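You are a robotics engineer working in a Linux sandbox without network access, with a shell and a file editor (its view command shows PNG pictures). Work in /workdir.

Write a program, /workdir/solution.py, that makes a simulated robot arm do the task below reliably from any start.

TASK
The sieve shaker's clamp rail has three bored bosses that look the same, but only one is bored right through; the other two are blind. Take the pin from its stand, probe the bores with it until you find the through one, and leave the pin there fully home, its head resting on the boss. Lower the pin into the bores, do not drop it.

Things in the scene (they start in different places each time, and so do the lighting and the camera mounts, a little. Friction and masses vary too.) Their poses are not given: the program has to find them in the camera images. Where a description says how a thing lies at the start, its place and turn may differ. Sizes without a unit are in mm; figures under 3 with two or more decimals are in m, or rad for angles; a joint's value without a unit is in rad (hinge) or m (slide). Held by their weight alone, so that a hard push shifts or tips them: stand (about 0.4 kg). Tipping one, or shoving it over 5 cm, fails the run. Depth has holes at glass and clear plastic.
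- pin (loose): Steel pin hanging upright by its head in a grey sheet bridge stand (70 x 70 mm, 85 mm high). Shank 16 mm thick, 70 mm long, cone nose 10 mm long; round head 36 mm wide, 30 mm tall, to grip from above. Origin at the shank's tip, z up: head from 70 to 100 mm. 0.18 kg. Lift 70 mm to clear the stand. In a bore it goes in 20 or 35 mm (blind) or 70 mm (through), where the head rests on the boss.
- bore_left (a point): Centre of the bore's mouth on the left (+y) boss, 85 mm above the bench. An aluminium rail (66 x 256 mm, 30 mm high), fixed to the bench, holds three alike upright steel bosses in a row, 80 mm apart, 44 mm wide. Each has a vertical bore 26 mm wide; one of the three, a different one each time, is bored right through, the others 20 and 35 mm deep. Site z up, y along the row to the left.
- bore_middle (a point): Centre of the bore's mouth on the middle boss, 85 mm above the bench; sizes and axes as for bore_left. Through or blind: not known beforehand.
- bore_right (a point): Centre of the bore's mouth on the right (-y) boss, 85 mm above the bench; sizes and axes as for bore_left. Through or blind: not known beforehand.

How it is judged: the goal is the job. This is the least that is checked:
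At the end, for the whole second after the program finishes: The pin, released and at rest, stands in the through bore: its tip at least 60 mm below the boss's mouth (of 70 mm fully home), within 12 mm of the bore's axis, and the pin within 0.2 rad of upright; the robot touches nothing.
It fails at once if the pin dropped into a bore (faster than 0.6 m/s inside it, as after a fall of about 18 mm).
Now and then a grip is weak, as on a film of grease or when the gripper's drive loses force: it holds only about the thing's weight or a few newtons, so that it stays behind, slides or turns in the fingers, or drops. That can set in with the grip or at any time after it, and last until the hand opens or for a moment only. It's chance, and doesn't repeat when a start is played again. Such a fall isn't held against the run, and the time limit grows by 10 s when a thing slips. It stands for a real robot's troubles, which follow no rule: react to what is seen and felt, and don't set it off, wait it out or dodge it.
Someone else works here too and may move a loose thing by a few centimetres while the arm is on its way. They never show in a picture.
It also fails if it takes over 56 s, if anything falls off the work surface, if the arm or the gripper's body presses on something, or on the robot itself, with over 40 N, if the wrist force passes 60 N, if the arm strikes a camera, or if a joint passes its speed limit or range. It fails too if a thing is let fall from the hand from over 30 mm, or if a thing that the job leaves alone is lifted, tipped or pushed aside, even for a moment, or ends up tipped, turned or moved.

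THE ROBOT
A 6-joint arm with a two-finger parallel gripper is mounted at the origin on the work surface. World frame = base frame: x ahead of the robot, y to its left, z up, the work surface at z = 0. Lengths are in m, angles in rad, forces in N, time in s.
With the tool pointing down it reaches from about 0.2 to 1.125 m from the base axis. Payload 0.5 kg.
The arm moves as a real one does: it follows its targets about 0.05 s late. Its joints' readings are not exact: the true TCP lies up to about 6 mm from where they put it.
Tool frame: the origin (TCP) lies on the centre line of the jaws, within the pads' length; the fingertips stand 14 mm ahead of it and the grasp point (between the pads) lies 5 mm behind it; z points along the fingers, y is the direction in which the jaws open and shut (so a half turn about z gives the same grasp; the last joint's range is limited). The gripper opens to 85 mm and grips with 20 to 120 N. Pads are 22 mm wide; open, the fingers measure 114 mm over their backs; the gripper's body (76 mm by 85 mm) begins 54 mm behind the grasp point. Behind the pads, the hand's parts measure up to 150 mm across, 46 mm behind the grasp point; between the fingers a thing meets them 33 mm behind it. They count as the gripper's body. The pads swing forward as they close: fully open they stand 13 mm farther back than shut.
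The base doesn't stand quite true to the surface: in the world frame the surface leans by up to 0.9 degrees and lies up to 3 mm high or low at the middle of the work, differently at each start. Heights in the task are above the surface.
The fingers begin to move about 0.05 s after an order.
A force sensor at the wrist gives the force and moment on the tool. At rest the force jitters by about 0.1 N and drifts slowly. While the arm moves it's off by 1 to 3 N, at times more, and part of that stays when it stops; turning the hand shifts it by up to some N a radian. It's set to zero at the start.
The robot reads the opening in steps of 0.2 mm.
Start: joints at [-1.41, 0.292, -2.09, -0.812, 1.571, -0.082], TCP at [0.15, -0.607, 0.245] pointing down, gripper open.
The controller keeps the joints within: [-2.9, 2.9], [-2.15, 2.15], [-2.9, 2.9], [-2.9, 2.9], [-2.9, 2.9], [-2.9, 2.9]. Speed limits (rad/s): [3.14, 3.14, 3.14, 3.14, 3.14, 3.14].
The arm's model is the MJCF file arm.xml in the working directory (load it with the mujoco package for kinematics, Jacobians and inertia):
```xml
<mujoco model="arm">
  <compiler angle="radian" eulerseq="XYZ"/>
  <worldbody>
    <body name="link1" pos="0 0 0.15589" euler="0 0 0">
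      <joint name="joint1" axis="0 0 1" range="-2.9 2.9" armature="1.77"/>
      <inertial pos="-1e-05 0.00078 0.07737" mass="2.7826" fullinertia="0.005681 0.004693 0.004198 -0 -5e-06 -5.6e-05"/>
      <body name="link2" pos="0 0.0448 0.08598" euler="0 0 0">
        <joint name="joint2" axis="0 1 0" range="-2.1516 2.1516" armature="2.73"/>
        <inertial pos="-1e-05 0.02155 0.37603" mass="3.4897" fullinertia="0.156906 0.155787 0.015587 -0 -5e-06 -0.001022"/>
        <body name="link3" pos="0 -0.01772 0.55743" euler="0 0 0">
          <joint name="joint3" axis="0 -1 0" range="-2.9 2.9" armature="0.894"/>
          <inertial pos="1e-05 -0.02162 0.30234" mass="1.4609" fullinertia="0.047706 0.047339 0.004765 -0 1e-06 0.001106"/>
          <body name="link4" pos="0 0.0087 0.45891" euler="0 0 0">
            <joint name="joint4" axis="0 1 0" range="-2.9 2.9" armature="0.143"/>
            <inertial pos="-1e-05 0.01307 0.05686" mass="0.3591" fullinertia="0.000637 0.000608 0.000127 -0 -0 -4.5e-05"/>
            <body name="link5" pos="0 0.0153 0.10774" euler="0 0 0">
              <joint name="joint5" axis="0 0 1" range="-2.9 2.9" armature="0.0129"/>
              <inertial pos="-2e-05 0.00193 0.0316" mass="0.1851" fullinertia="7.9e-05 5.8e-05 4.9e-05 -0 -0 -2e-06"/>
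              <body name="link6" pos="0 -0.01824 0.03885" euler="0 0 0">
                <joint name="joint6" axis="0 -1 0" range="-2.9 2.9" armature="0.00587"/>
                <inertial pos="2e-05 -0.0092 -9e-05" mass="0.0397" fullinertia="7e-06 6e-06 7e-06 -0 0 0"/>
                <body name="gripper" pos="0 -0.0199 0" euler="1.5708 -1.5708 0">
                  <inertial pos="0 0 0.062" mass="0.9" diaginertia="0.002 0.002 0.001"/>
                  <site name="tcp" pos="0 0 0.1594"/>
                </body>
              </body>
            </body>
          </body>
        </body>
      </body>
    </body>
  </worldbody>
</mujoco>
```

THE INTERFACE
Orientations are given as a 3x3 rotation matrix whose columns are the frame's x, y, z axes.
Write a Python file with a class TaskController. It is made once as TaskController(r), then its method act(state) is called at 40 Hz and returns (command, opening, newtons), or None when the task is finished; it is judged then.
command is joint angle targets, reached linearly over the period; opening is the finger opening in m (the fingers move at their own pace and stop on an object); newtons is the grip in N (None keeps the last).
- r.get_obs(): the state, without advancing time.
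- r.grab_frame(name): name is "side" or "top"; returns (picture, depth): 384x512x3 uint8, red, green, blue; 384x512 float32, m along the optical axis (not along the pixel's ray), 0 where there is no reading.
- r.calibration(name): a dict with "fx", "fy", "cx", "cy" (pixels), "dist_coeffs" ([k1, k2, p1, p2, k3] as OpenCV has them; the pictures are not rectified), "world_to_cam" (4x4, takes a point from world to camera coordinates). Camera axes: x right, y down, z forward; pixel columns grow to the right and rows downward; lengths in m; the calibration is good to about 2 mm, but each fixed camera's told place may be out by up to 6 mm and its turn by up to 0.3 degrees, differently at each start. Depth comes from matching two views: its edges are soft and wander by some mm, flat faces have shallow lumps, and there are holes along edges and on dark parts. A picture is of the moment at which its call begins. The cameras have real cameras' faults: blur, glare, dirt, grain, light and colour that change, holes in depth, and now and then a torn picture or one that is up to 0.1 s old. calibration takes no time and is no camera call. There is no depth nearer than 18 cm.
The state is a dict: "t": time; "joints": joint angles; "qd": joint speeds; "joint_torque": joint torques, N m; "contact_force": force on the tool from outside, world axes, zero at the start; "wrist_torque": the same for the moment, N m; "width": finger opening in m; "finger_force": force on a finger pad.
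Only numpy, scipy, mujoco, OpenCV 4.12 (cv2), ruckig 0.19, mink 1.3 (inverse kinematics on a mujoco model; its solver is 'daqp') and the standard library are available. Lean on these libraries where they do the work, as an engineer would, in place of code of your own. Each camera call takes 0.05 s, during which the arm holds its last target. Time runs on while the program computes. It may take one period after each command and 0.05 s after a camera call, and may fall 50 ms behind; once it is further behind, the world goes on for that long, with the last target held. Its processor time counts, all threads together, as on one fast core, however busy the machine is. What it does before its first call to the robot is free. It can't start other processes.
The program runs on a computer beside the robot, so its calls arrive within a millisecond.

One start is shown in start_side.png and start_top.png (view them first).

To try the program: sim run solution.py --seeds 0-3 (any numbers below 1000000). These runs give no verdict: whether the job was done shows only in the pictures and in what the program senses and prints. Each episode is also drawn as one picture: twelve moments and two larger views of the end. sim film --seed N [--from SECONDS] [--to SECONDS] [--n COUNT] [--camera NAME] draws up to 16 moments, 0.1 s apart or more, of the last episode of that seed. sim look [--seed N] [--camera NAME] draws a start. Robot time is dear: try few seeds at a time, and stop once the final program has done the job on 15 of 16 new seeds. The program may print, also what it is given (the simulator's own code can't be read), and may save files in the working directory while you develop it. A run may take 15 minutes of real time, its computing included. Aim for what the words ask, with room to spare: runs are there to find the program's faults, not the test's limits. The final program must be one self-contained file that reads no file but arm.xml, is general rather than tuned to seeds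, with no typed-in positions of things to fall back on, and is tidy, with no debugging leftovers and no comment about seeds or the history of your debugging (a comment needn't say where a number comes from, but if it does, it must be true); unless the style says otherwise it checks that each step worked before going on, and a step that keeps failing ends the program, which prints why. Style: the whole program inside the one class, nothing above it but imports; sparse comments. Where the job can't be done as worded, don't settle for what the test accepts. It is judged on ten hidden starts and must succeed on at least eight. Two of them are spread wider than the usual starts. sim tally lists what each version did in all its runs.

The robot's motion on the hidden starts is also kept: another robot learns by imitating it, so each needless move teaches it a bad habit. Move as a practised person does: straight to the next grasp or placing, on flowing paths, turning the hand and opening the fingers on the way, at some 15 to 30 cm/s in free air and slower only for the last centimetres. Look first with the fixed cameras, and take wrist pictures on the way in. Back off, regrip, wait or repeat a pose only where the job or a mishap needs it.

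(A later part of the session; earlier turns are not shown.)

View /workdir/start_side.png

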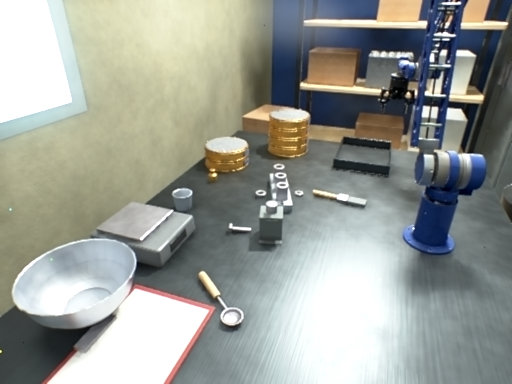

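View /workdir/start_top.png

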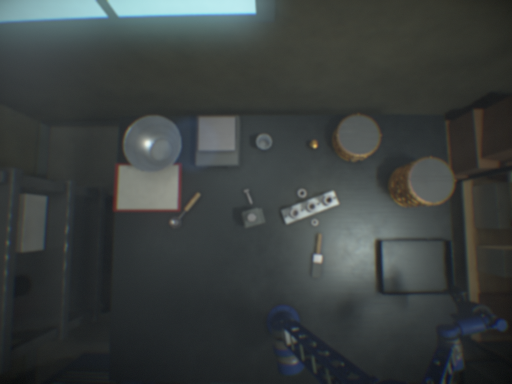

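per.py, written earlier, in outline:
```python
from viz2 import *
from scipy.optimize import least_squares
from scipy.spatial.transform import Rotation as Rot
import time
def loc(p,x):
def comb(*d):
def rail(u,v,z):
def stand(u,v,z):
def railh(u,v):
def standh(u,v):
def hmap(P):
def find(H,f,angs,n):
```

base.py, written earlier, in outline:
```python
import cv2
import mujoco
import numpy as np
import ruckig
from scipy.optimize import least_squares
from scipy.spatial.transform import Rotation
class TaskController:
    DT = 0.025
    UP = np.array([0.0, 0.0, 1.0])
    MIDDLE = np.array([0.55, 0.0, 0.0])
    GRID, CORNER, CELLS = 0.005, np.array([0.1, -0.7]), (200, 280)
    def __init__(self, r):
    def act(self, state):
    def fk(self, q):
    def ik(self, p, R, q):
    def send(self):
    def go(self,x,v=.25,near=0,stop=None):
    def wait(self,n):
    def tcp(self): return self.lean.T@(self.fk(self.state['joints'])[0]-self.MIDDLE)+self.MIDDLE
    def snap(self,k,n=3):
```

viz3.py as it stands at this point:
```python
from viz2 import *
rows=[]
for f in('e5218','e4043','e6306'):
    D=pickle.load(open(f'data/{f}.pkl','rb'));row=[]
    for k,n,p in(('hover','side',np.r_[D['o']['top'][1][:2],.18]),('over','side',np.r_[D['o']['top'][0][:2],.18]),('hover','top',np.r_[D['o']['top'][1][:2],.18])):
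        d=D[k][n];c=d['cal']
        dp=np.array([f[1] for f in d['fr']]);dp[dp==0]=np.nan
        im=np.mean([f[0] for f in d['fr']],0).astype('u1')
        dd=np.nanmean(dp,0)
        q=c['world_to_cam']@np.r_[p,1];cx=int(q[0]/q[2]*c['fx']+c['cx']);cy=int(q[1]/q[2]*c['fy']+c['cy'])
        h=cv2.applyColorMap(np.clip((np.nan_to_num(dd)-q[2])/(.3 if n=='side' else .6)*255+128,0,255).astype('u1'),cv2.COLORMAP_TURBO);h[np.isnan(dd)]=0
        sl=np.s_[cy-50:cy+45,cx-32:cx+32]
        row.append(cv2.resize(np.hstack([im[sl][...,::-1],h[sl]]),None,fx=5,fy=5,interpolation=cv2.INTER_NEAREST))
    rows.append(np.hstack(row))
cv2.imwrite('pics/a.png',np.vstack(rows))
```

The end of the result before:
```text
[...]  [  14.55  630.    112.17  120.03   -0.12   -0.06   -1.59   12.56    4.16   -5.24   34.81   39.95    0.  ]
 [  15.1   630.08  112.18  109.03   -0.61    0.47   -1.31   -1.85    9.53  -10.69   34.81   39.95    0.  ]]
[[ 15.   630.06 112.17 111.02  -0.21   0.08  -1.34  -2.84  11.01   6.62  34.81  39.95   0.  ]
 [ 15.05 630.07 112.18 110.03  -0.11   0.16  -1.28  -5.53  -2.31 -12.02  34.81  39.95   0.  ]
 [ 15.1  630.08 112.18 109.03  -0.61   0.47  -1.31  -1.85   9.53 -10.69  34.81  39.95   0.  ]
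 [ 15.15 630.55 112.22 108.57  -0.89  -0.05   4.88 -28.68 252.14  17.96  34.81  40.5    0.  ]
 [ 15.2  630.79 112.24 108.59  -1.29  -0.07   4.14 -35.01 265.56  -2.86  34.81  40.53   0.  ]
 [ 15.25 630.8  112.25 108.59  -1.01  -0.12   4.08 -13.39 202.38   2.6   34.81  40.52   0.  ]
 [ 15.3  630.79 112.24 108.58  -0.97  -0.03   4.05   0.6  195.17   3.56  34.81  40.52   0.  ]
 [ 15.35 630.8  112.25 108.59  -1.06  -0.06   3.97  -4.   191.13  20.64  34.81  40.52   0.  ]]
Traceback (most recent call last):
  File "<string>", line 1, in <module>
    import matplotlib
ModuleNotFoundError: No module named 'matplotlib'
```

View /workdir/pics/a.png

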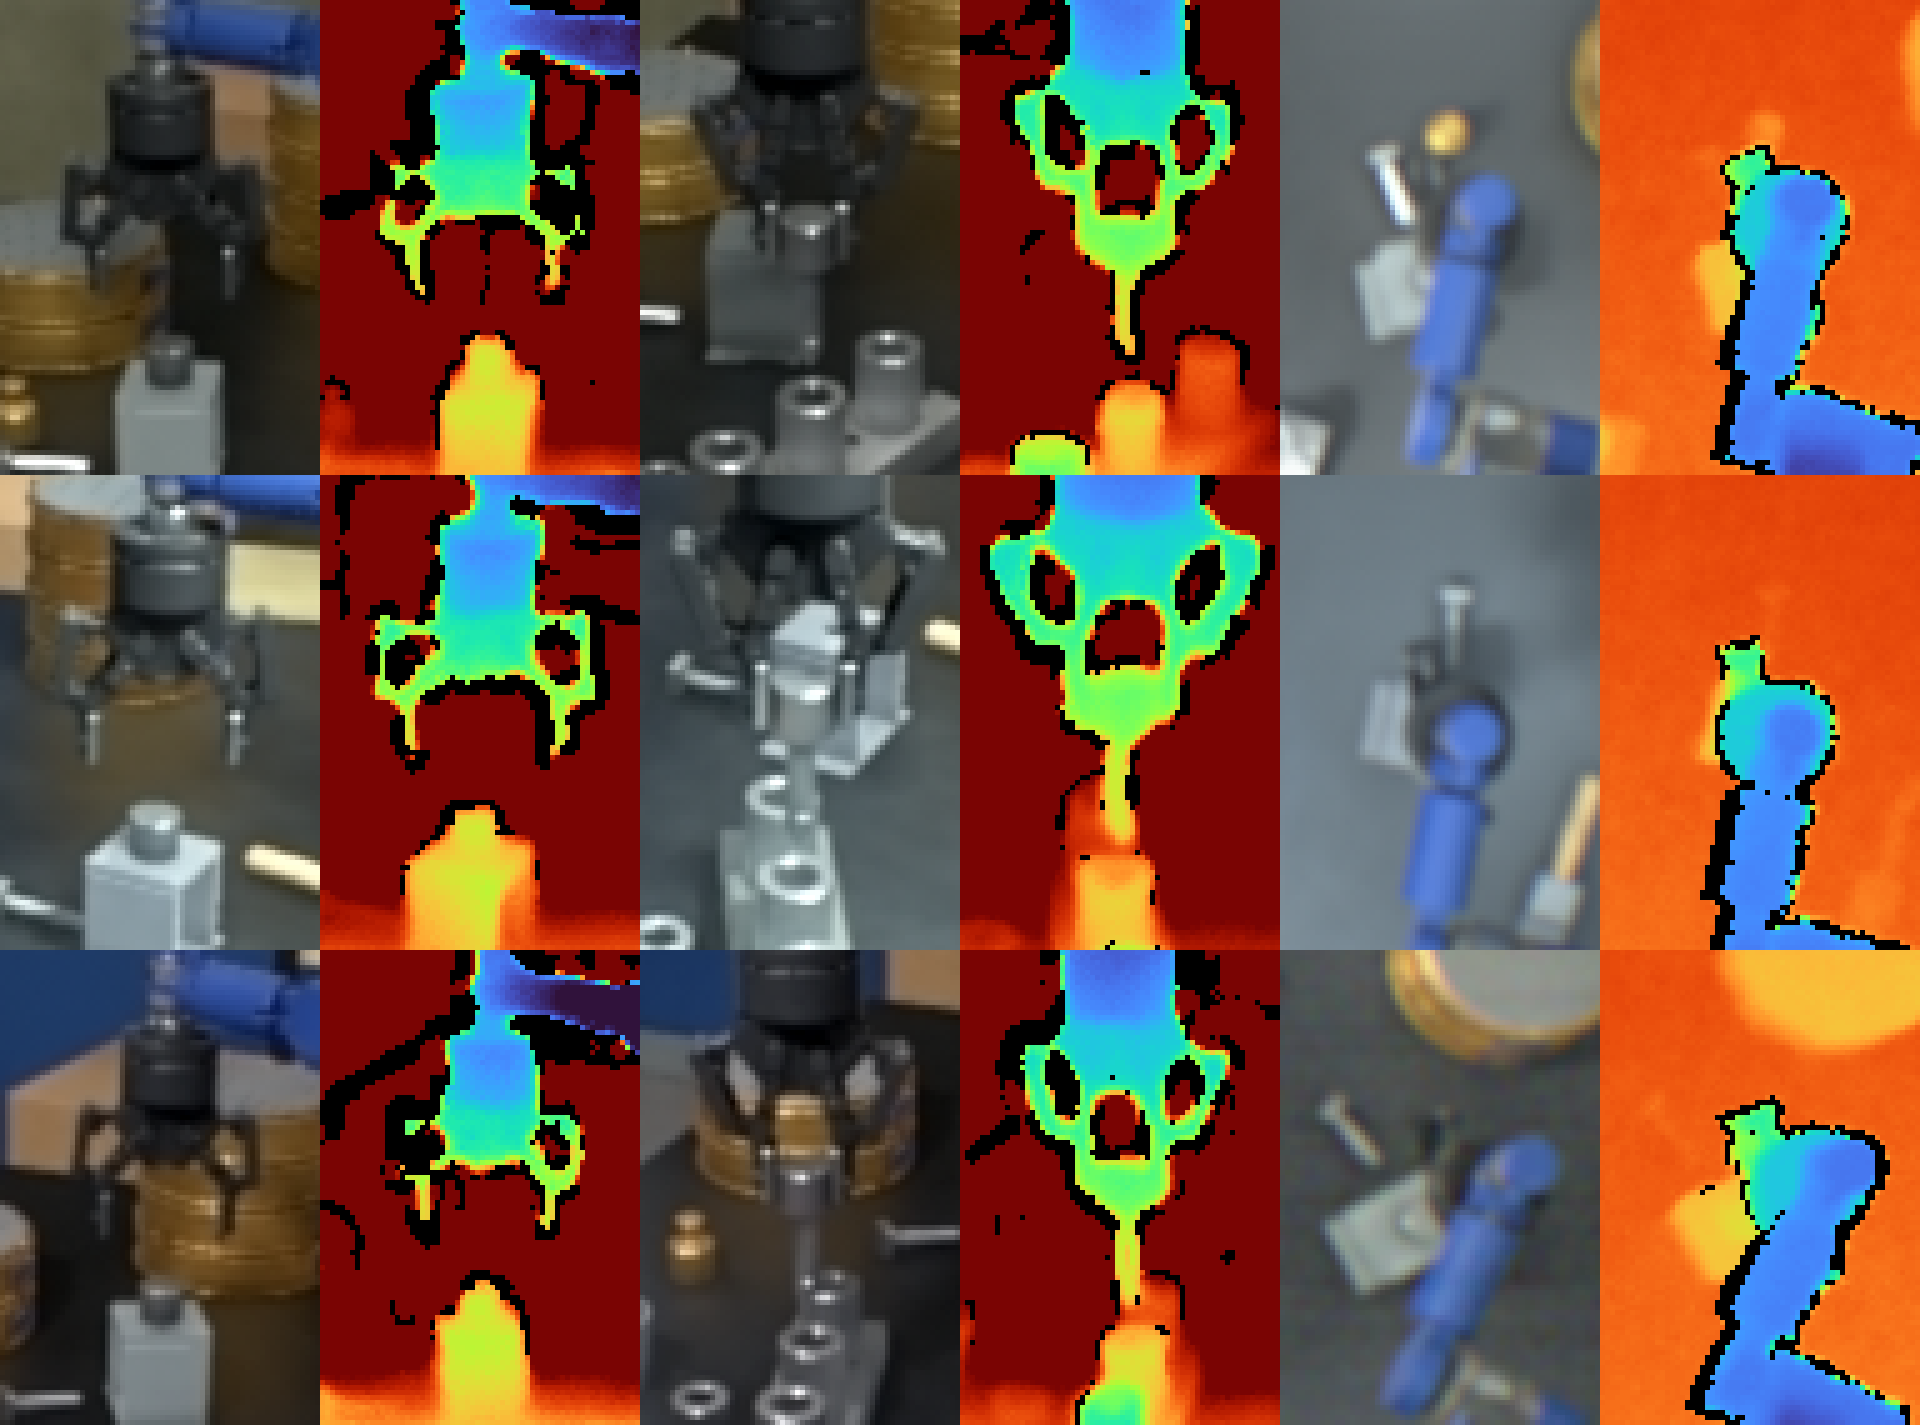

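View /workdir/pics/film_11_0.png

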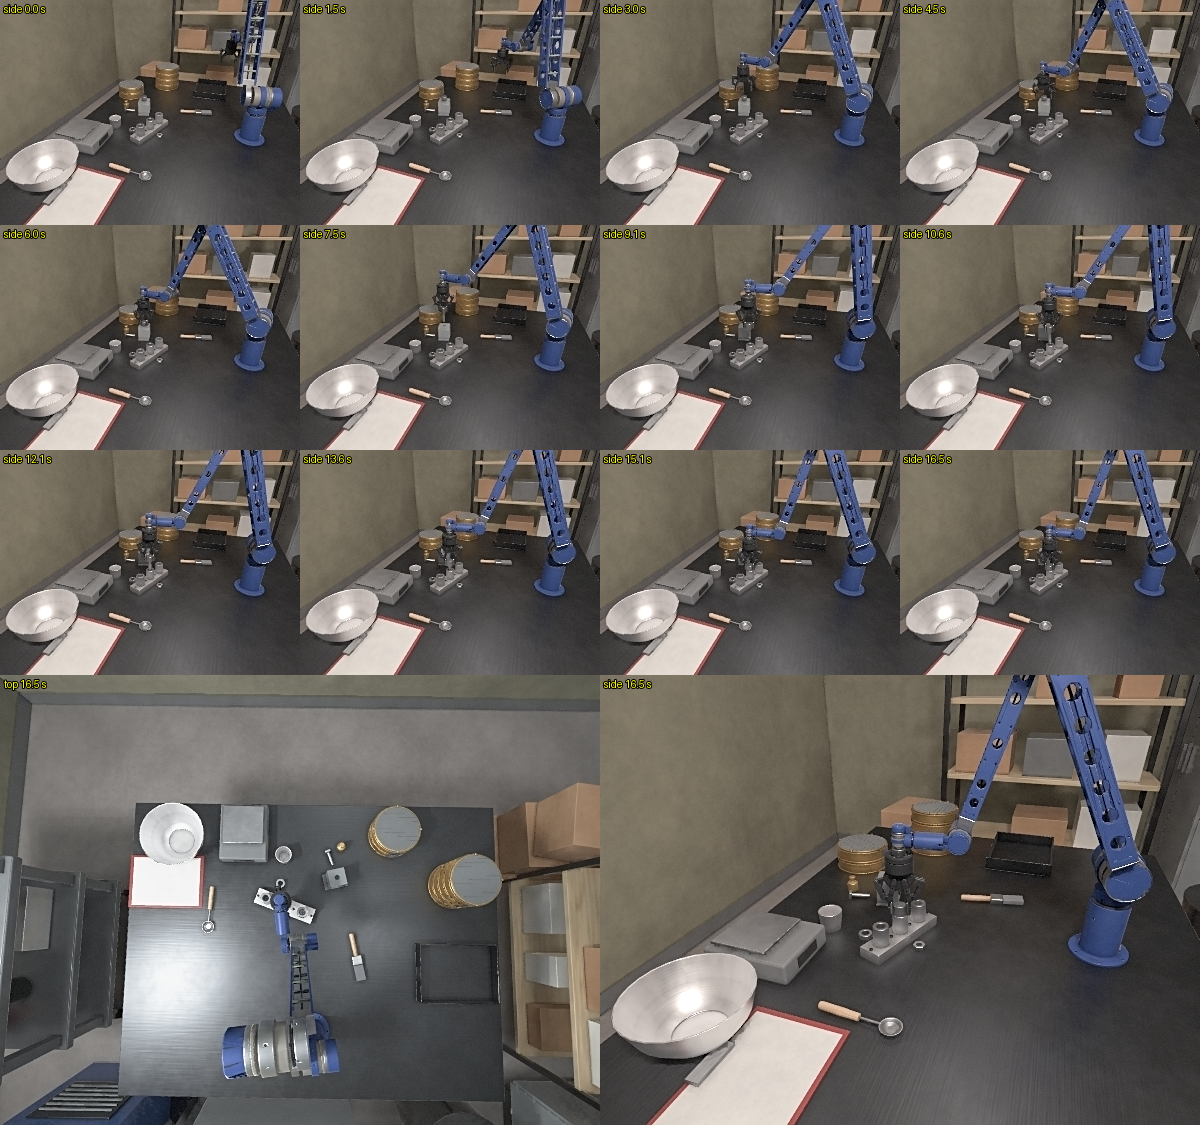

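```bash
cd /workdir; cat > hand.py <<'E'
from per import *
import base
np.set_printoptions(precision=1,suppress=True,linewidth=200)
C=base.TaskController(None);m=C.MIDDLE
img=np.zeros((1000,1800,3),'u1')
for f,col in zip(('e5218','e4043','e6306'),((255,90,90),(0,255,0),(0,90,255))):
    D=pickle.load(open(f'data/{f}.pkl','rb'))
    for k in('start','hover','lift','over'):
        d=D[k]['side'];dp=np.array([x[1] for x in d['fr'][:2]]);dp[dp==0]=np.nan
        P=cloud(d['cal'],np.nanmean(dp,0))
        if k=='start':c=plane(P)[0];R=Rot.from_rotvec([c[1],-c[0],0]).as_matrix();continue
        P=((P-m-[0,0,c@[.55,0,1]])@R+m).reshape(-1,3)
        p,Rt=C.fk(D[k]['st']['joints']);p=D['lean'].T@(p-m)+m;Rt=D['lean'].T@Rt
        q=(P-p)@Rt;q=q[(np.hypot(q[:,0],q[:,1])<.09)&(q[:,2]>-.2)&(q[:,2]<.1)]
        sd=lambda q:comb(np.hypot(q[:,0],q[:,1])-.0375,-.15-q[:,2])
        b=q[(q[:,2]<-.095)&(q[:,2]>-.162)&(np.hypot(q[:,0],q[:,1])<.055)]
        r=least_squares(lambda x:sd(b-x),np.zeros(3),loss='cauchy',f_scale=.002)
        b2=b[b[:,2]>-.14]
        r2=least_squares(lambda x:np.hypot(*(b2[:,:2]-x[:2]).T)-x[2],[0,0,.04],loss='cauchy',f_scale=.002)
        sh=q[(q[:,2]>.035)&(q[:,2]<.08)&(np.hypot(q[:,0],q[:,1])<.025)]
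        print(f,k,'tool',r.x*1000,'bench',Rt@r.x*1000,r2.x*1000,len(b),'shank',np.median(sh,0)*1000)
        q=q-r.x
        if k=='hover':q=q[q[:,2]<.02]
        for j,h in enumerate((q[:,0],q[:,1],np.hypot(q[:,0],q[:,1]))):
            for a,z in zip(h,q[:,2]):cv2.circle(img,(int(300+600*j+a*3000),int(650+z*3000)),1,col,-1)
for z in range(-200,101,20):cv2.putText(img,str(z),(1300,655+z*3),0,.5,(255,255,255));cv2.line(img,(1350,650+z*3),(1500,650+z*3),(90,90,90))
cv2.imwrite('pics/a.png',img)
E
python3 hand.py
```

View /workdir/pics/a.png

```text
e5218 hover tool [ 2.5 -0.1 -1.8] bench [ 0.8 -2.4  1.8] [-1.3 -0.4 33.6] 352 shank [-12.    1.1  61.2]
e5218 lift tool [ 2.1 -1.1  0.5] bench [ 1.7 -1.7 -0.5] [-4.7 -0.1 31.7] 351 shank [17.1 -2.9 69.8]
e5218 over tool [ 2.6  2.9 -2.9] bench [-2.  -3.3  2.9] [-3.5  2.3 32.1] 542 shank [ 8.  -3.2 59.6]
e4043 hover tool [ 2.1 -0.3 -5.9] bench [ 0.9 -2.   5.9] [-8.7 -0.6 27.5] 403 shank [-9.  -0.9 67. ]
e4043 lift tool [ 1.9  3.7 -4.5] bench [-3.  -2.9  4.4] [-7.3  0.6 29.2] 411 shank [16.   0.4 63.2]
e4043 over tool [ 1.1  0.4 -4.2] bench [-0.1 -1.2  4.2] [-3.5  0.5 33.5] 789 shank [ 5.8 -0.7 57.6]
e6306 hover tool [-4.6 -1.  -4.2] bench [-0.4  4.7  4.2] [-10.7  -1.9  31.6] 309 shank [-15.4  -1.1  62.1]
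e6306 lift tool [-4.  -2.3 -4.8] bench [1.  4.5 4.8] [-6.7 -1.1 34.8] 318 shank [21.1 -4.7 66.3]
e6306 over tool [-3.  -4.1 -4.5] bench [3.  4.  4.5] [-9.9 -3.1 30.7] 502 shank [ 3.3 -5.3 62.2]
```

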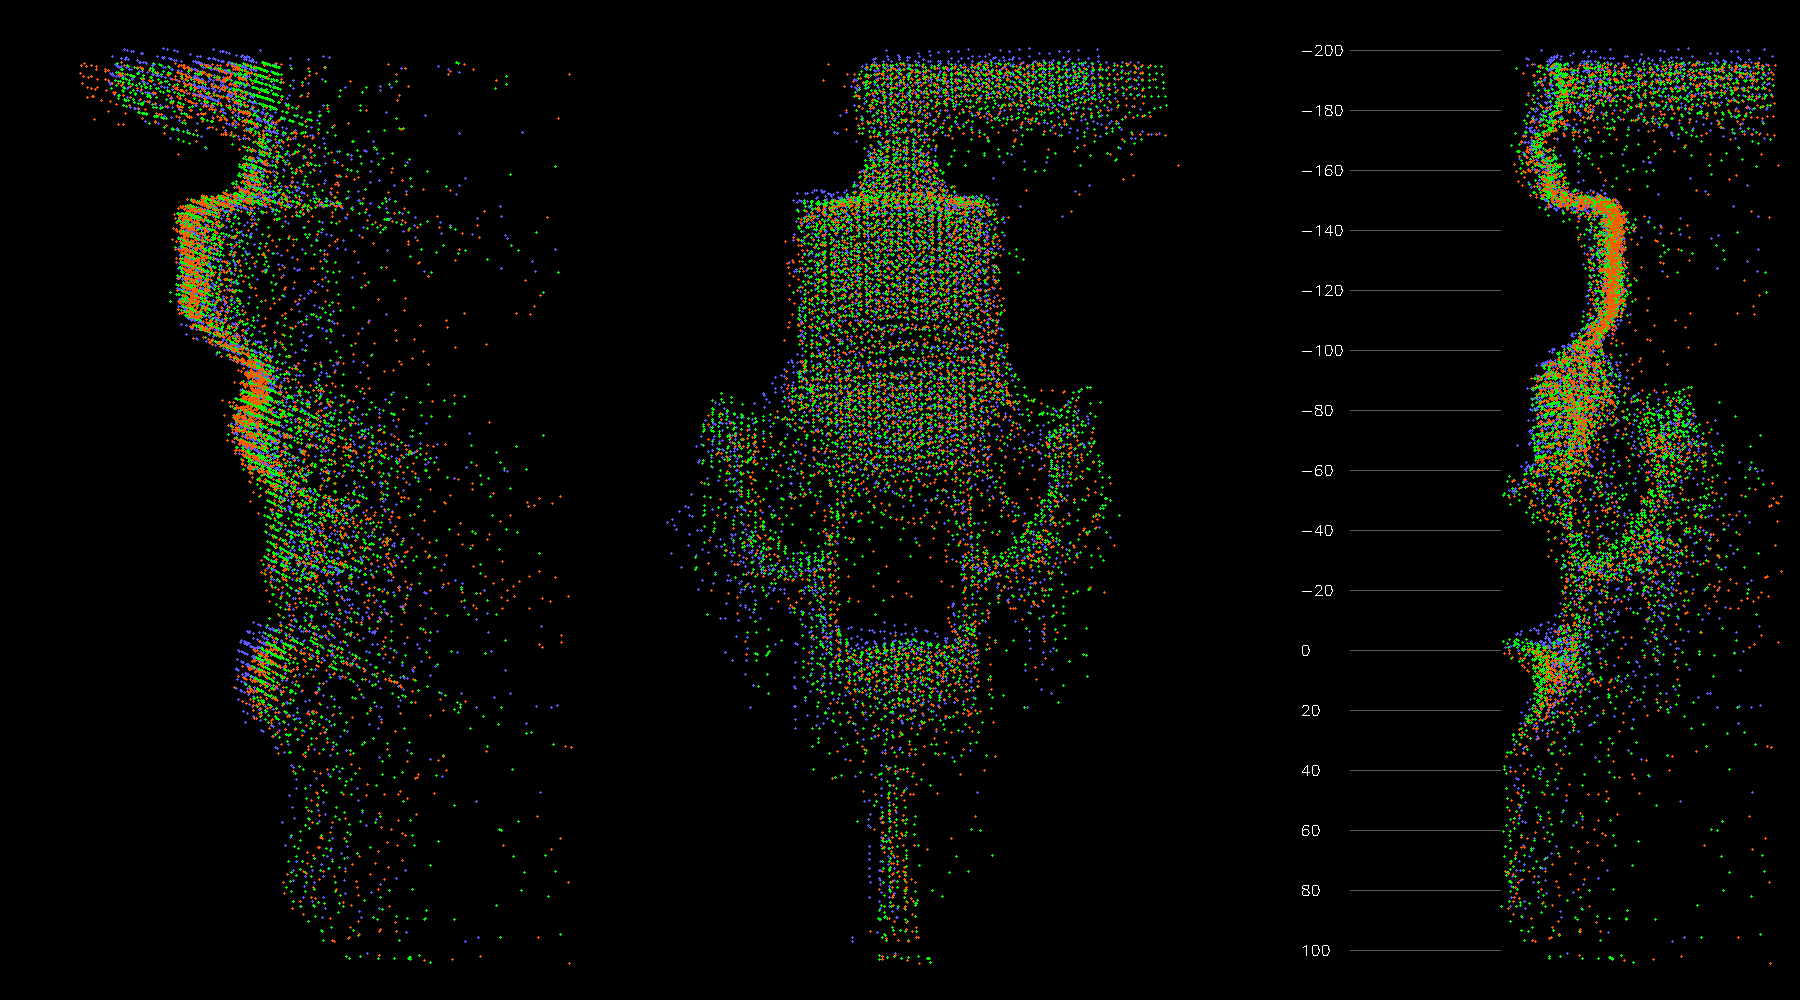

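```bash
cd /workdir; cat > solution.py <<'E'
import cv2
import mujoco
import numpy as np
import ruckig
from scipy.optimize import least_squares
from scipy.spatial import cKDTree
from scipy.spatial.transform import Rotation


class TaskController:
    """Takes the pin from its stand, probes the bores deepest-looking first, and seats it.

    Places are in the bench frame, where z is the height above the surface. A pose is
    (x, y, z, yaw, pitch about the jaw axis) of the point where the head's centre is held.
    """

    DT = 0.025
    UP = np.array([0.0, 0.0, 1.0])
    TOP = 0.085  # of the bosses and the stand
    BORE_PITCH = 0.08
    HEAD_RADIUS, HEAD_HALF, SHANK = 0.018, 0.015, 0.07
    SEAT = TOP + HEAD_HALF
    HOVER, CARRY = SEAT + 0.05, SEAT + SHANK + 0.035
    HOLD = 0.006  # head centre ahead of the TCP
    DRUM_RADIUS, DRUM_TOP = 0.0375, 0.154 + HOLD  # the hand's round body
    OPEN, SHUT = 0.07, 0.025
    GRIP, FIRM_GRIP = 50.0, 100.0
    FAST = 0.28
    CELL, CORNER, CELLS = 0.005, np.array([0.05, -0.7]), (210, 280)
    ATTEMPTS = 5

    class Failure(Exception):
        pass

    def __init__(self, r):
        self.r = r
        self.model = mujoco.MjModel.from_xml_path("arm.xml")
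        self.data = mujoco.MjData(self.model)
        self.opening, self.newtons = self.OPEN, self.GRIP
        self.hand_error = np.zeros(3)  # where the hand is seen, less where the joints put it
        self.hand_sighted = False
        self.eye, self.rays = {}, {}
        self.steps = self.run()

    def act(self, state):
        self.state = state
        try:
            return next(self.steps, None)
        except self.Failure as why:
            print(f"Giving up: {why}.")
            return None

    def say(self, text):
        print(f"{self.state['t']:5.1f} s: {text}")

    # ---- The job ----

    def run(self):
        self.survey()
        self.q = np.array(self.state["joints"])
        self.pose = self.measured_pose()
        pin = np.r_[self.stand[:2], self.SEAT], self.UP
        for _ in range(self.ATTEMPTS):
            if (yield from self.pick(*pin)):
                yield from self.probe()
            yield from self.let_go()
            pin = yield from self.find_pin()
            for name, bore in self.bores.items():
                if pin[1][2] > 0.99 and np.linalg.norm(pin[0] - np.r_[bore, self.SEAT]) < 0.015:
                    self.say(f"done, the pin is seen home in the {name} bore")
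                    return
        raise self.Failure(f"the pin is not home after {self.ATTEMPTS} grasps")

    def pick(self, head, axis):
        if axis[2] > 0.99:
            turn = self.carry_turn = self.facing_camera(head)
            head = yield from self.approach_upright(head, turn)
            if head is None:
                self.say("the pin is no longer where it was seen")
                return False
            legs = []
        else:
            turn, self.carry_turn = self.plan_slanted_grasp(head, axis)
            legs = [(np.r_[head[:2], self.CARRY, turn], self.FAST),
                    (np.r_[head + 0.045 * self.UP, turn], 0.2)]
        if not (yield from self.move(*legs, (np.r_[head, turn], 0.08), limit=10.0)):
            self.say("the hand touched something on its way to the head")
            return False
        for _ in range(40):
            self.opening = max(self.SHUT, min(self.opening - 0.0016, 0.054))
            yield self.command()
            if self.state["finger_force"] > 0.8 * self.GRIP or self.state["width"] < 0.03:
                break
        yield self.command()
        if abs(self.state["width"] - 2 * self.HEAD_RADIUS) > 0.003 or self.state["finger_force"] < 1.0:
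            self.say("the fingers did not close squarely on the head")
            return False
        return True

    def approach_upright(self, head, turn):
        """Goes above the head, then looks at the head, which may have been moved, and at the hand."""
        for _ in range(3):
            yield from self.travel((np.r_[head[:2], self.HOVER, turn], self.FAST))
            points = self.cloud("side", self.depth("side", 2))
            if not self.hand_sighted:
                self.sight_hand(points)
            seen = self.seated_head(points, head[:2], 0.1)
            if seen is None:
                return None
            shift = np.linalg.norm(seen - head[:2])
            if shift > 0.005:
                self.say(f"the pin has moved by {1000 * shift:.0f} mm")
                head = np.r_[seen, self.SEAT]
            if shift < 0.012:
                return head
        return None

    def probe(self):
        """Tries bores until the head seats or the pin is lost."""
        ring = [0.009 * np.array([np.cos(a), np.sin(a)])
                for a in self.carry_turn[0] + np.radians([0, 180, 120, 60, 300, 240])]
        misses, lift = 0, self.CARRY
        while self.untried:
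            name = self.untried[0]
            spot = self.bores[name] + (ring[misses - 1] if misses else 0.0)
            entry = self.SEAT + self.SHANK + 0.01
            if (yield from self.move((np.r_[self.pose[:2], lift, self.pose[3:]], 0.18),
                                     (np.r_[spot, lift, self.carry_turn], self.FAST),
                                     (np.r_[spot, min(entry, lift - 0.004), self.carry_turn], 0.08),
                                     holding=True, limit=12.0, run_on=True)):
                yield from self.lower()
            if not self.holds_pin():
                self.say("the pin slipped from the fingers")
                return
            if np.linalg.norm(self.pose[:2] - spot) > 0.025:
                raise self.Failure("the pin caught on something on its way to the bore")
            depth = self.SEAT + self.SHANK - self.measured_pose()[2]
            self.say(f"{name} bore: the pin went in {1000 * depth:.0f} mm")
            if depth > 0.045:
                return
            if depth < 0.012 and misses < len(ring):
                misses, lift = misses + 1, max(entry, self.pose[2] + 0.015)
            else:
                misses, lift = 0, self.CARRY
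                self.untried.pop(0)
        raise self.Failure("no bore takes the pin's whole length")

    def lower(self):
        """Lowers the pin, giving way to side forces, until something bears it."""
        speed, heights = 0.04, []
        for _ in range(320):
            force = self.state["contact_force"] - self.rest_force
            side = np.linalg.norm(force[:2])
            height = self.measured_pose()[2] - self.SEAT
            if not self.holds_pin() or height < -0.012:
                return
            if force[2] > 2.5:
                speed = 0.001 * (5.0 - force[2])
                heights.append(height)
                span = 4 if height < 0.008 else 12 if side < 0.35 * force[2] else 50
                if len(heights) > span and heights[-span] - height < 0.0003:
                    return
            else:
                speed = min(speed + 0.15 * self.DT, np.interp(height, [0.006, 0.018], [0.015, 0.05]))
                heights = []
            if side > 1.2:
                self.pose[:2] += force[:2] / side * min(0.002 * (side - 1.2), 0.02) * self.DT
            self.pose[2] -= speed * self.DT
            yield self.command()

    def holds_pin(self):
        if self.state["finger_force"] < 0.7 * self.GRIP:
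            self.newtons = self.FIRM_GRIP
        return self.state["width"] > self.SHUT + 0.003

    def let_go(self):
        self.opening, self.newtons = self.OPEN, self.GRIP
        for _ in range(40):
            yield self.command()
            if self.state["width"] > 0.052:
                break
        else:
            raise self.Failure("the fingers do not open")
        yield from self.travel((np.r_[self.pose[:2], self.CARRY, self.pose[3:]], 0.2))

    def find_pin(self):
        """Returns the head's centre and the pin's axis, clearing the view only if need be."""
        for swing in (0.0, 0.6, 0.6):
            if swing:
                bearing = max(np.arctan2(self.pose[1], self.pose[0]) - swing, -1.4)
                aside = 0.42 * np.array([np.cos(bearing), np.sin(bearing)])
                yield from self.travel((np.r_[aside, self.CARRY + 0.02, self.pose[3], 0.0], self.FAST))
            side = self.depth("side", 3)
            points = self.cloud("side", side)
            for place, reach in [(bore, 0.03) for bore in self.bores.values()] + [(self.stand[:2], 0.1)]:
                head = self.seated_head(points, place, reach)
                if head is not None:
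                    return np.r_[head, self.SEAT], self.UP
            if swing:
                pin = self.fallen_pin({"side": side, "top": self.depth("top", 5)})
                if pin is not None:
                    return pin
        raise self.Failure("the pin is nowhere to be seen")

    # ---- Grasp planning ----

    def facing_camera(self, place):
        """The nearest turn at which the side camera sees between the fingers."""
        dx, dy = place[:2] - self.eye["side"][:2]
        yaw = self.pose[3]
        return np.array([yaw + (np.arctan2(dy, dx) - yaw + np.pi / 2) % np.pi - np.pi / 2, 0.0])

    def plan_slanted_grasp(self, head, axis):
        """The turn at which to grasp a lying or leaning pin, and the one that then holds it upright."""
        heading, lean = np.arctan2(axis[1], axis[0]), np.arccos(axis[2])
        seat = np.r_[self.bores[self.untried[0]], self.SEAT]
        plans = []
        for half_turns in range(-2, 3):
            yaw, sign = heading + np.pi * half_turns, (-1.0) ** half_turns
            for share in (0.5, 0.65, 0.35, 0.2):
                grasp = np.r_[head, yaw, sign * share * lean]
                q, room = self.rehearse(self.pose, grasp, self.q)
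                if room < -0.003:
                    continue
                for swing in np.radians([0, 45, -45, 90, -90, 135, -135, 180, -180]):
                    place = np.r_[seat, yaw + swing, sign * (share - 1) * lean]
                    if self.rehearse(grasp, place, q)[1] > -0.003:
                        turning = abs(yaw - self.pose[3]) + abs(swing)
                        cost = turning + 5 * abs(share - 0.5) - 200 * min(room, 0.01)
                        plans.append((cost, grasp[3:], place[3:]))
                        break
        if not plans:
            raise self.Failure("the hand has no room to take the fallen pin")
        return min(plans, key=lambda plan: plan[0])[1:]

    def rehearse(self, start, end, q):
        """The joints at the end of a move, and the room left there under the hand and wrist."""
        for pose in np.linspace(start, end, 10):
            q = self.joints_for(pose, q)
            if np.any(np.abs(q) > self.model.jnt_range[:, 1] - 0.1) or abs(np.sin(q[4])) < 0.3:
                return q, -np.inf
        boxes = [(0.011, (0.035, 0.05), (-0.035, -0.012)),
                 (0.02, (0.0, 0.075), (-0.1, -0.04)),
                 (0.038, (0.0, 0.043), (-0.16, -0.1))]
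        hand = np.vstack([np.mgrid[-x:x:5j, y[0]:y[1]:6j, z[0]:z[1]:5j].reshape(3, -1).T for x, y, z in boxes])
        hand = np.vstack([hand, hand * [1, -1, 1]]) @ self.attitude(end).T + end[:3]
        wrist = np.linspace(self.data.body("link4").xpos, self.data.body("link6").xpos, 12)
        belly = np.mgrid[-0.04:0.04:5j, -0.04:0.04:5j, -0.05:-0.05:1j].reshape(3, -1).T
        points = np.vstack([hand, (self.to_bench(wrist)[:, None] + belly).reshape(-1, 3)])
        i, j = np.clip(self.cell_of(points), 0, np.array(self.CELLS) - 1).T
        return q, np.min(points[:, 2] - self.relief[i, j])

    # ---- Seeing ----

    def survey(self):
        self.background = {"top": self.depth("top", 5), "side": self.depth("side", 3)}
        self.level_cameras()
        top, side = (self.cloud(name, depth) for name, depth in self.background.items())
        self.relief = self.height_map(top)
        rail = self.match("rail", self.rail_relief, np.arange(-1.57, 1.57, 0.12), 31, 0.021)
        rail = self.fit(top[top[:, 2] > 0.012], self.rail_distance, rail)
        stand = self.locate_stand(top)

        # Each camera is a few mm out: shift both to their mean, and average what they see.
        gaps = [self.fit(side[side[:, 2] > 0.012], self.rail_distance, rail)[:2] - rail[:2]]
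        head = self.seated_head(side, stand[:2], 0.035)
        gaps.append(gaps[0] if head is None else head - stand[:2])
        self.eye["top"][:2] += np.mean(gaps, axis=0) / 2
        self.eye["side"][:2] -= np.mean(gaps, axis=0) / 2
        self.stand = stand + np.r_[gaps[1] / 2, 0.0]

        row = self.BORE_PITCH * np.array([-np.sin(rail[2]), np.cos(rail[2])])
        self.bores, floor = {}, {}
        for name, k in (("left", 1), ("middle", 0), ("right", -1)):
            mouth = rail[:2] + k * row
            nearest = np.argpartition(np.linalg.norm(top[:, :2] - mouth, axis=1), 16)[:16]
            floor[name] = np.sort(top[nearest, 2])[:6].mean()
            self.bores[name] = mouth + gaps[0] / 2
        self.untried = 2 * sorted(floor, key=floor.get)

    def level_cameras(self):
        """Finds the bench's lean, and each camera's place and pixel rays in the bench frame."""
        pixels = np.mgrid[:384, :512][::-1].reshape(2, -1).T.astype(float)
        for name in self.background:
            c = self.r.calibration(name)
            matrix = np.array([[c["fx"], 0, c["cx"]], [0, c["fy"], c["cy"]], [0, 0, 1]])
            flat = cv2.undistortPoints(pixels[:, None], matrix, np.array(c["dist_coeffs"]))[:, 0]
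            to_world = np.linalg.inv(c["world_to_cam"])
            self.eye[name] = to_world[:3, 3]
            self.rays[name] = flat @ to_world[:3, :2].T + to_world[:3, 2]
            if name == "top":
                self.middle = to_world[:3, 3] - to_world[:3, 2] * to_world[2, 3] / to_world[2, 2]
        leans = []
        for name, depth in self.background.items():
            p = self.cloud(name, depth)[::5] - self.middle
            p = p[(np.abs(p) < [0.33, 0.45, 0.04]).all(axis=1)]
            design, keep = np.c_[p[:, :2], np.ones(len(p))], slice(None)
            for band in (0.012, 0.006, 0.005, 0.005):
                plane = np.linalg.lstsq(design[keep], p[keep, 2], rcond=None)[0]
                keep = np.abs(p[:, 2] - design @ plane) < band
            leans.append([plane[1], -plane[0], 0.0])
            lean = Rotation.from_rotvec(leans[-1]).as_matrix()
            self.eye[name] = (self.eye[name] - self.middle - plane[2] * self.UP) @ lean + self.middle
            self.rays[name] = self.rays[name] @ lean
        self.lean = Rotation.from_rotvec(np.mean(leans, axis=0)).as_matrix()

    def depth(self, name, frames):
        """Per-pixel median of the readings in a few frames; 0 where there are none."""
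        stack = np.sort([self.r.grab_frame(name)[1].ravel() for _ in range(frames)], axis=0)
        holes = np.minimum((stack <= 0).sum(axis=0), frames - 1)
        pixel = np.arange(stack.shape[1])
        return (stack[(holes + frames - 1) // 2, pixel] + stack[(holes + frames) // 2, pixel]) / 2

    def cloud(self, name, depth):
        return (self.rays[name] * depth[:, None] + self.eye[name])[depth > 0]

    def cell_of(self, points):
        return np.round((points[:, :2] - self.CORNER) / self.CELL).astype(int)

    def height_map(self, points):
        cells = self.cell_of(points)
        inside = ((cells >= 0) & (cells < self.CELLS)).all(axis=1) & (points[:, 2] < 0.19)
        heights = np.zeros(self.CELLS, np.float32)
        np.maximum.at(heights, tuple(cells[inside].T), points[inside, 2].astype(np.float32))
        return cv2.medianBlur(heights, 3)

    def match(self, what, shape, turns, half, tolerance):
        """The (x, y, turn) at which a shape best matches the height map."""
        x, y = np.mgrid[-half:half + 1, -half:half + 1] * self.CELL
        found = []
        for turn in turns:
            c, s = np.cos(turn), np.sin(turn)
            heights, mask = (a.astype(np.float32) for a in shape(c * x + s * y, c * y - s * x))
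            errors = cv2.matchTemplate(self.relief, heights, cv2.TM_SQDIFF, mask=mask) / mask.sum()
            cell = np.array(np.unravel_index(errors.argmin(), errors.shape))
            found.append((errors.min(), *(self.CORNER + (cell + half) * self.CELL), turn))
        error, *place = min(found)
        if error > tolerance ** 2:
            raise self.Failure(f"the {what} is not in view")
        return np.array(place)

    @staticmethod
    def fit(points, distance, guess):
        """Adjusts a shape's parameters until its surface runs through the points near it."""
        points = points[np.linalg.norm(points[:, :2] - guess[:2], axis=1) < 0.16]
        for _ in range(2):
            near = points[distance(guess, points) < 0.012]
            if len(near) < 10:
                break
            guess = least_squares(distance, guess, args=(near,), loss="soft_l1", f_scale=0.002,
                                  x_scale="jac", ftol=1e-4, max_nfev=20).x
        return guess

    @staticmethod
    def densest(points, radius):
        counts = cKDTree(points).query_ball_point(points, radius, return_length=True)
        return points[np.linalg.norm(points - points[counts.argmax()], axis=1) < 1.3 * radius].mean(axis=0)

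    def locate_stand(self, top):
        guess = self.match("stand", self.stand_relief, np.arange(-0.78, 0.78, 0.2), 17, 0.028)
        return self.fit(top[top[:, 2] > 0.06], self.stand_distance, guess)

    def seated_head(self, side, place, reach):
        """The (x, y) of a head resting on the stand or a boss near a place, or None."""
        side = side[(side[:, 2] > self.TOP + 0.01) & (side[:, 2] < self.pose[2] - 0.025)]
        level = side[:, 2] < self.SEAT + self.HEAD_HALF + 0.009
        near = side[level & (np.linalg.norm(side[:, :2] - place, axis=1) < reach)]
        if len(near) < 15:
            return None
        head = self.fit(side[level], self.head_distance, self.densest(near, 0.02)[:2])
        on_head = np.sum(np.abs(self.head_distance(head, side)) < 0.005)
        above = np.sum(np.linalg.norm(side[~level, :2] - head, axis=1) < 0.045)
        needed = 50 / np.sum((np.r_[head, self.SEAT] - self.eye["side"]) ** 2)
        return head if on_head > needed and above < 0.4 * on_head else None

    def sight_hand(self, side):
        told = self.measured_pose(self.r.get_obs())[:3] + self.DRUM_TOP * self.UP
        side = side[np.abs(side[:, 2] - told[2] + 0.016) < 0.03]
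        seen = self.fit(side, self.drum_distance, told)
        if np.sum(np.abs(self.drum_distance(seen, side)) < 0.004) > 60 and np.linalg.norm(seen - told) < 0.02:
            # The sighting has its own error, so it is not trusted in full.
            self.hand_error = 0.8 * (seen - told)
            self.pose[:3] += self.hand_error
            self.hand_sighted = True

    def fallen_pin(self, depths):
        """Fits the pin to what has appeared since the first look; None if nothing fits."""
        top = self.cloud("top", depths["top"])
        self.stand = self.fit(top[top[:, 2] > 0.06], self.stand_distance, self.stand)
        new = {}
        for name, depth in depths.items():
            p = self.cloud(name, np.where(depth < self.background[name] - 0.008, depth, 0))
            on_stand = (self.stand_distance(self.stand, p) < 0.012) & (p[:, 2] < self.TOP + 0.008)
            on_bench = (np.abs(p - self.middle)[:, :2] < [0.45, 0.65]).all(axis=1) & (np.hypot(*p.T[:2]) > 0.2)
            new[name] = p[on_bench & ~on_stand & (p[:, 2] > 0.008) & (p[:, 2] < 0.18)]
        tall = new["top"][new["top"][:, 2] > 0.024]
        if len(tall) < 15:
            return None
        head = self.densest(tall, 0.018) - 0.013 * self.UP
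        points = np.vstack(list(new.values()))
        points = points[np.linalg.norm(points - head, axis=1) < 0.11]
        fits = [self.fit(points, self.pin_distance, np.r_[head, heading, lean])
                for heading in np.arange(8) * np.pi / 4 for lean in (0.5, 1.5)]
        support = [np.exp(-(self.pin_distance(pin, points) / 0.004) ** 2).sum() for pin in fits]
        if max(support) < 40:
            return None
        pin = fits[np.argmax(support)]
        others = top[self.pin_distance(pin, top) > 0.012]
        hidden = (depths["top"] < self.background["top"] - 0.18) | (depths["top"] <= 0)
        remembered = self.cloud("top", np.where(hidden, self.background["top"], 0))
        self.relief = self.height_map(np.vstack([others, remembered]))
        return pin[:3], self.direction(*pin[3:])

    # ---- Shapes: height reliefs and signed distances ----

    @staticmethod
    def direction(heading, lean):
        return np.array([np.cos(heading) * np.sin(lean), np.sin(heading) * np.sin(lean), np.cos(lean)])

    @staticmethod
    def local(place, points):
        c, s = np.cos(place[2]), np.sin(place[2])
        x, y = (points[:, :2] - place[:2]).T
        return c * x + s * y, c * y - s * x, points[:, 2]

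    @staticmethod
    def solid(*faces):
        faces = np.array(faces)
        return np.linalg.norm(np.maximum(faces, 0), axis=0) + np.minimum(faces.max(axis=0), 0)

    def from_bore(self, u, v):
        return np.hypot(u, v - np.clip(np.round(v / self.BORE_PITCH), -1, 1) * self.BORE_PITCH)

    def rail_relief(self, u, v):
        edge = np.maximum(np.abs(u) - 0.033, np.abs(v) - 0.128)
        return np.where(self.from_bore(u, v) < 0.022, 0.07, 0.03 * (edge < 0)), edge < 0.015

    def stand_relief(self, u, v):
        edge = np.maximum(np.abs(u), np.abs(v)) - 0.036
        return self.TOP * (edge < 0) + 2 * self.HEAD_HALF * (np.hypot(u, v) < self.HEAD_RADIUS), edge < 0.022

    def rail_distance(self, place, points):
        u, v, z = self.local(place, points)
        r = self.from_bore(u, v)
        return np.minimum(self.solid(np.abs(u) - 0.033, np.abs(v) - 0.128, z - 0.03, 0.013 - r),
                          self.solid(r - 0.022, 0.013 - r, z - self.TOP))

    def stand_distance(self, place, points):
        u, v, z = self.local(place, points)
        return np.minimum(self.solid(np.abs(u) - 0.035, np.abs(v) - 0.035, z - self.TOP),
                          self.head_distance(place[:2], points))

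    def head_distance(self, place, points):
        return self.solid(np.linalg.norm(points[:, :2] - place, axis=1) - self.HEAD_RADIUS,
                          points[:, 2] - self.SEAT - self.HEAD_HALF)

    def drum_distance(self, top, points):
        return self.solid(np.linalg.norm(points[:, :2] - top[:2], axis=1) - self.DRUM_RADIUS, points[:, 2] - top[2])

    def pin_distance(self, pin, points):
        axis, offsets = self.direction(*pin[3:]), points - pin[:3]
        along = offsets @ axis
        r = np.linalg.norm(offsets - along[:, None] * axis, axis=1)
        return np.minimum(self.solid(r - self.HEAD_RADIUS, np.abs(along) - self.HEAD_HALF),
                          self.solid(r - 0.008, along, -along - self.HEAD_HALF - self.SHANK))

    # ---- Moving ----

    def travel(self, *legs):
        if not (yield from self.move(*legs)):
            raise self.Failure("the hand ran into something")

    def move(self, *legs, holding=False, limit=25.0, run_on=False):
        """Follows (pose, speed) legs, overlapped to round the corners; False if cut short.

        With run_on it returns while still moving, for the next step to take over.
        """
        steps, start = np.zeros((0, 5)), self.pose
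        for goal, speed in legs:
            leg = self.leg_steps(goal - start, speed)
            overlap = min(12, len(steps) // 2, len(leg) // 2)
            steps = np.vstack([steps, np.zeros((len(leg) - overlap, 5))])
            steps[len(steps) - len(leg):] += leg
            start = goal
        if not holding:
            self.rest_force = np.array(self.state["contact_force"])
        for k, step in enumerate(steps[:-4] if run_on else steps):
            self.pose = self.pose + step
            yield self.command()
            force = self.state["contact_force"] - self.rest_force
            if holding and not self.holds_pin():
                for fade in np.linspace(0.9, 0.1, 9):
                    self.pose = self.pose + fade * step
                    yield self.command()
                return False
            if k > 8 and np.linalg.norm(force) > limit:
                self.pose[:3] = self.measured_pose()[:3]
                return False
            self.rest_force = self.rest_force + np.clip(0.1 * force, -0.15, 0.15)
        return True

    def leg_steps(self, change, speed):
        """Per-period pose increments of a jerk-limited straight move."""
        length = max(np.linalg.norm(change[:3]), 0.18 * np.linalg.norm(change[3:]))
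        if length < 1e-4:
            return np.zeros((0, 5))
        request, profile = ruckig.InputParameter(1), ruckig.Trajectory(1)
        request.target_position = [length]
        request.max_velocity, request.max_acceleration, request.max_jerk = [speed], [0.7], [4.0]
        ruckig.Ruckig(1).calculate(request, profile)
        times = np.linspace(0, profile.duration, int(profile.duration / self.DT) + 2)
        return np.outer(np.diff([profile.at_time(t)[0][0] for t in times]) / length, change)

    def command(self):
        q = self.joints_for(self.pose, self.q)
        if np.any(np.abs(q) > self.model.jnt_range[:, 1] - 0.02) or np.abs(q - self.q).max() > 2.9 * self.DT:
            raise self.Failure("the move is beyond the arm's limits")
        self.q = q
        return q, self.opening, self.newtons

    @staticmethod
    def attitude(pose):
        return Rotation.from_euler("ZYX", [pose[3], pose[4], np.pi]).as_matrix()

    def to_bench(self, points):
        return (points - self.middle) @ self.lean + self.middle + self.hand_error

    def tool(self, q):
        self.data.qpos[:] = q
        mujoco.mj_kinematics(self.model, self.data)
        return self.data.site_xpos[0].copy(), self.data.site_xmat[0].reshape(3, 3).copy()

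    def measured_pose(self, state=None):
        place, axes = self.tool((state or self.state)["joints"])
        turn = Rotation.from_matrix(self.lean.T @ axes).as_euler("ZYX")[:2]
        return np.r_[self.to_bench(place + self.HOLD * axes[:, 2]), turn]

    def joints_for(self, pose, q):
        goal_axes = self.lean @ self.attitude(pose)
        goal = self.lean @ (pose[:3] - self.hand_error - self.middle) + self.middle - self.HOLD * goal_axes[:, 2]
        jacobian = np.zeros((6, 6))
        for _ in range(3):
            place, axes = self.tool(q)
            mujoco.mj_comPos(self.model, self.data)
            mujoco.mj_jacSite(self.model, self.data, jacobian[:3], jacobian[3:], 0)
            error = np.r_[goal - place, Rotation.from_matrix(goal_axes @ axes.T).as_rotvec()]
            q = q + jacobian.T @ np.linalg.solve(jacobian @ jacobian.T + 1e-6 * np.eye(6), error)
        return q
E
cat > mkdev.py <<'E'
# builds dev.py = solution + logging (+ optional injected faults)
import sys
extra=open(sys.argv[1]).read() if len(sys.argv)>1 else ''
open('dev.py','w').write(open('solution.py').read()+'''
import pickle
Base=TaskController
class TaskController(Base):
    def __init__(s,r):
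        super().__init__(r);s.log=[];s.frames=[]
    def depth(s,n,k):
        d=super().depth(n,k);s.frames.append((s.state['t'],n,d));return d
    def sight_hand(s,p):
        super().sight_hand(p);print('hand',np.round(s.hand_error*1250,1))
    def fallen_pin(s,d):
        p=super().fallen_pin(d);print('fallen',p);return p
    def plan_slanted_grasp(s,*a):
        p=super().plan_slanted_grasp(*a);print('plan',s.pose[3],p);return p
    def act(s,st):
        o=super().act(st)
        if hasattr(s,'pose'):s.log.append(np.r_[st['t'],s.pose[:3]*1e3,s.measured_pose()[:3]*1e3,st['contact_force'],st['width']*1e3,st['finger_force'],s.newtons])
        if o is None:
            f='data/r%d.pkl'%(s.middle[0]*1e5);L=np.array(s.log)
            print(f,'stand',s.stand.round(3),'mid',s.bores['middle'].round(3),'firm' if L[:,-1].max()>60 else '')
            pickle.dump({k:v for k,v in vars(s).items() if k not in('r','model','data','steps')},open(f,'wb'))
        return o
'''+extra)
E
cat > off.py <<'E'
import pickle,numpy as np,time,solution
class R:
    def __init__(s,D):s.D=D;s.i=0
    def calibration(s,n):return s.D[n]['cal']
    def grab_frame(s,n):s.i+=1;return s.D[n]['fr'][s.i%6]
for i in range(8):
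    D=pickle.load(open(f'data/s{i}.pkl','rb'));c=solution.TaskController(R(D));t=time.time();c.act(D['st']);t=time.time()-t
    side=c.cloud('side',c.background['side']);h=c.seated_head(side,c.stand[:2],.1);side=side[side[:,2]>.095]
    print(i,c.stand.round(4),c.bores['middle'].round(4),c.untried[:3],round(t,2),((h-c.stand[:2])*1e3).round(1),np.sum(abs(c.head_distance(h,side))<.005)*np.sum((np.r_[h,.1]-c.eye['side'])**2),[c.seated_head(side,b,.03) for b in c.bores.values()])
E
python3 - <<'E'
s=open('/workdir/solution.py').read()
s=s.replace('''        self.survey()
        self.q = np.array(self.state["joints"])
        self.pose = self.measured_pose()
''','''        self.background = {"top": self.depth("top", 5), "side": self.depth("side", 3)}
        self.level_cameras()
        self.q, self.pose = np.array(self.state["joints"]), self.measured_pose()
        self.survey()
''').replace('''    def survey(self):
        self.background = {"top": self.depth("top", 5), "side": self.depth("side", 3)}
        self.level_cameras()
''','''    def survey(self):
''')
open('/workdir/solution.py','w').write(s)
E
python3 off.py
```

```text
0 [ 0.6384 -0.0944  0.2714] [0.5214 0.1216] ['middle', 'left', 'right'] 0.31 [0.1 0.6] 79.1094849307125 [None, None, None]
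1 [ 0.4561 -0.0443 -0.1084] [0.4029 0.2546] ['left', 'right', 'middle'] 0.31 [ 1.3 -1.3] 83.5765960266756 [None, None, None]
2 [ 0.5853 -0.2338  0.4952] [0.6307 0.1149] ['middle', 'left', 'right'] 0.34 [ 0.3 -0. ] 56.367455225390955 [None, None, None]
3 [ 0.4295 -0.107  -0.3278] [0.497  0.1396] ['left', 'middle', 'right'] 0.32 [-1.  -0.7] 59.13568134323281 [None, None, None]
4 [0.5158 0.1067 0.0238] [ 0.5651 -0.1684] ['middle', 'left', 'right'] 0.31 [-0.2 -1.1] 101.39479322630862 [None, None, None]
5 [ 0.6776 -0.1765 -0.0102] [0.4919 0.0987] ['right', 'middle', 'left'] 0.32 [0.8 1.5] 57.88029451832198 [None, None, None]
6 [ 0.5289  0.2761 -0.2025] [ 0.4802 -0.1945] ['middle', 'right', 'left'] 0.32 [ 0.3 -0.8] 106.4143095217966 [None, None, None]
7 [ 0.5226 -0.1571 -0.167 ] [0.583  0.1805] ['left', 'middle', 'right'] 0.32 [0.1 0.8] 81.78177137276614 [None, None, None]
```

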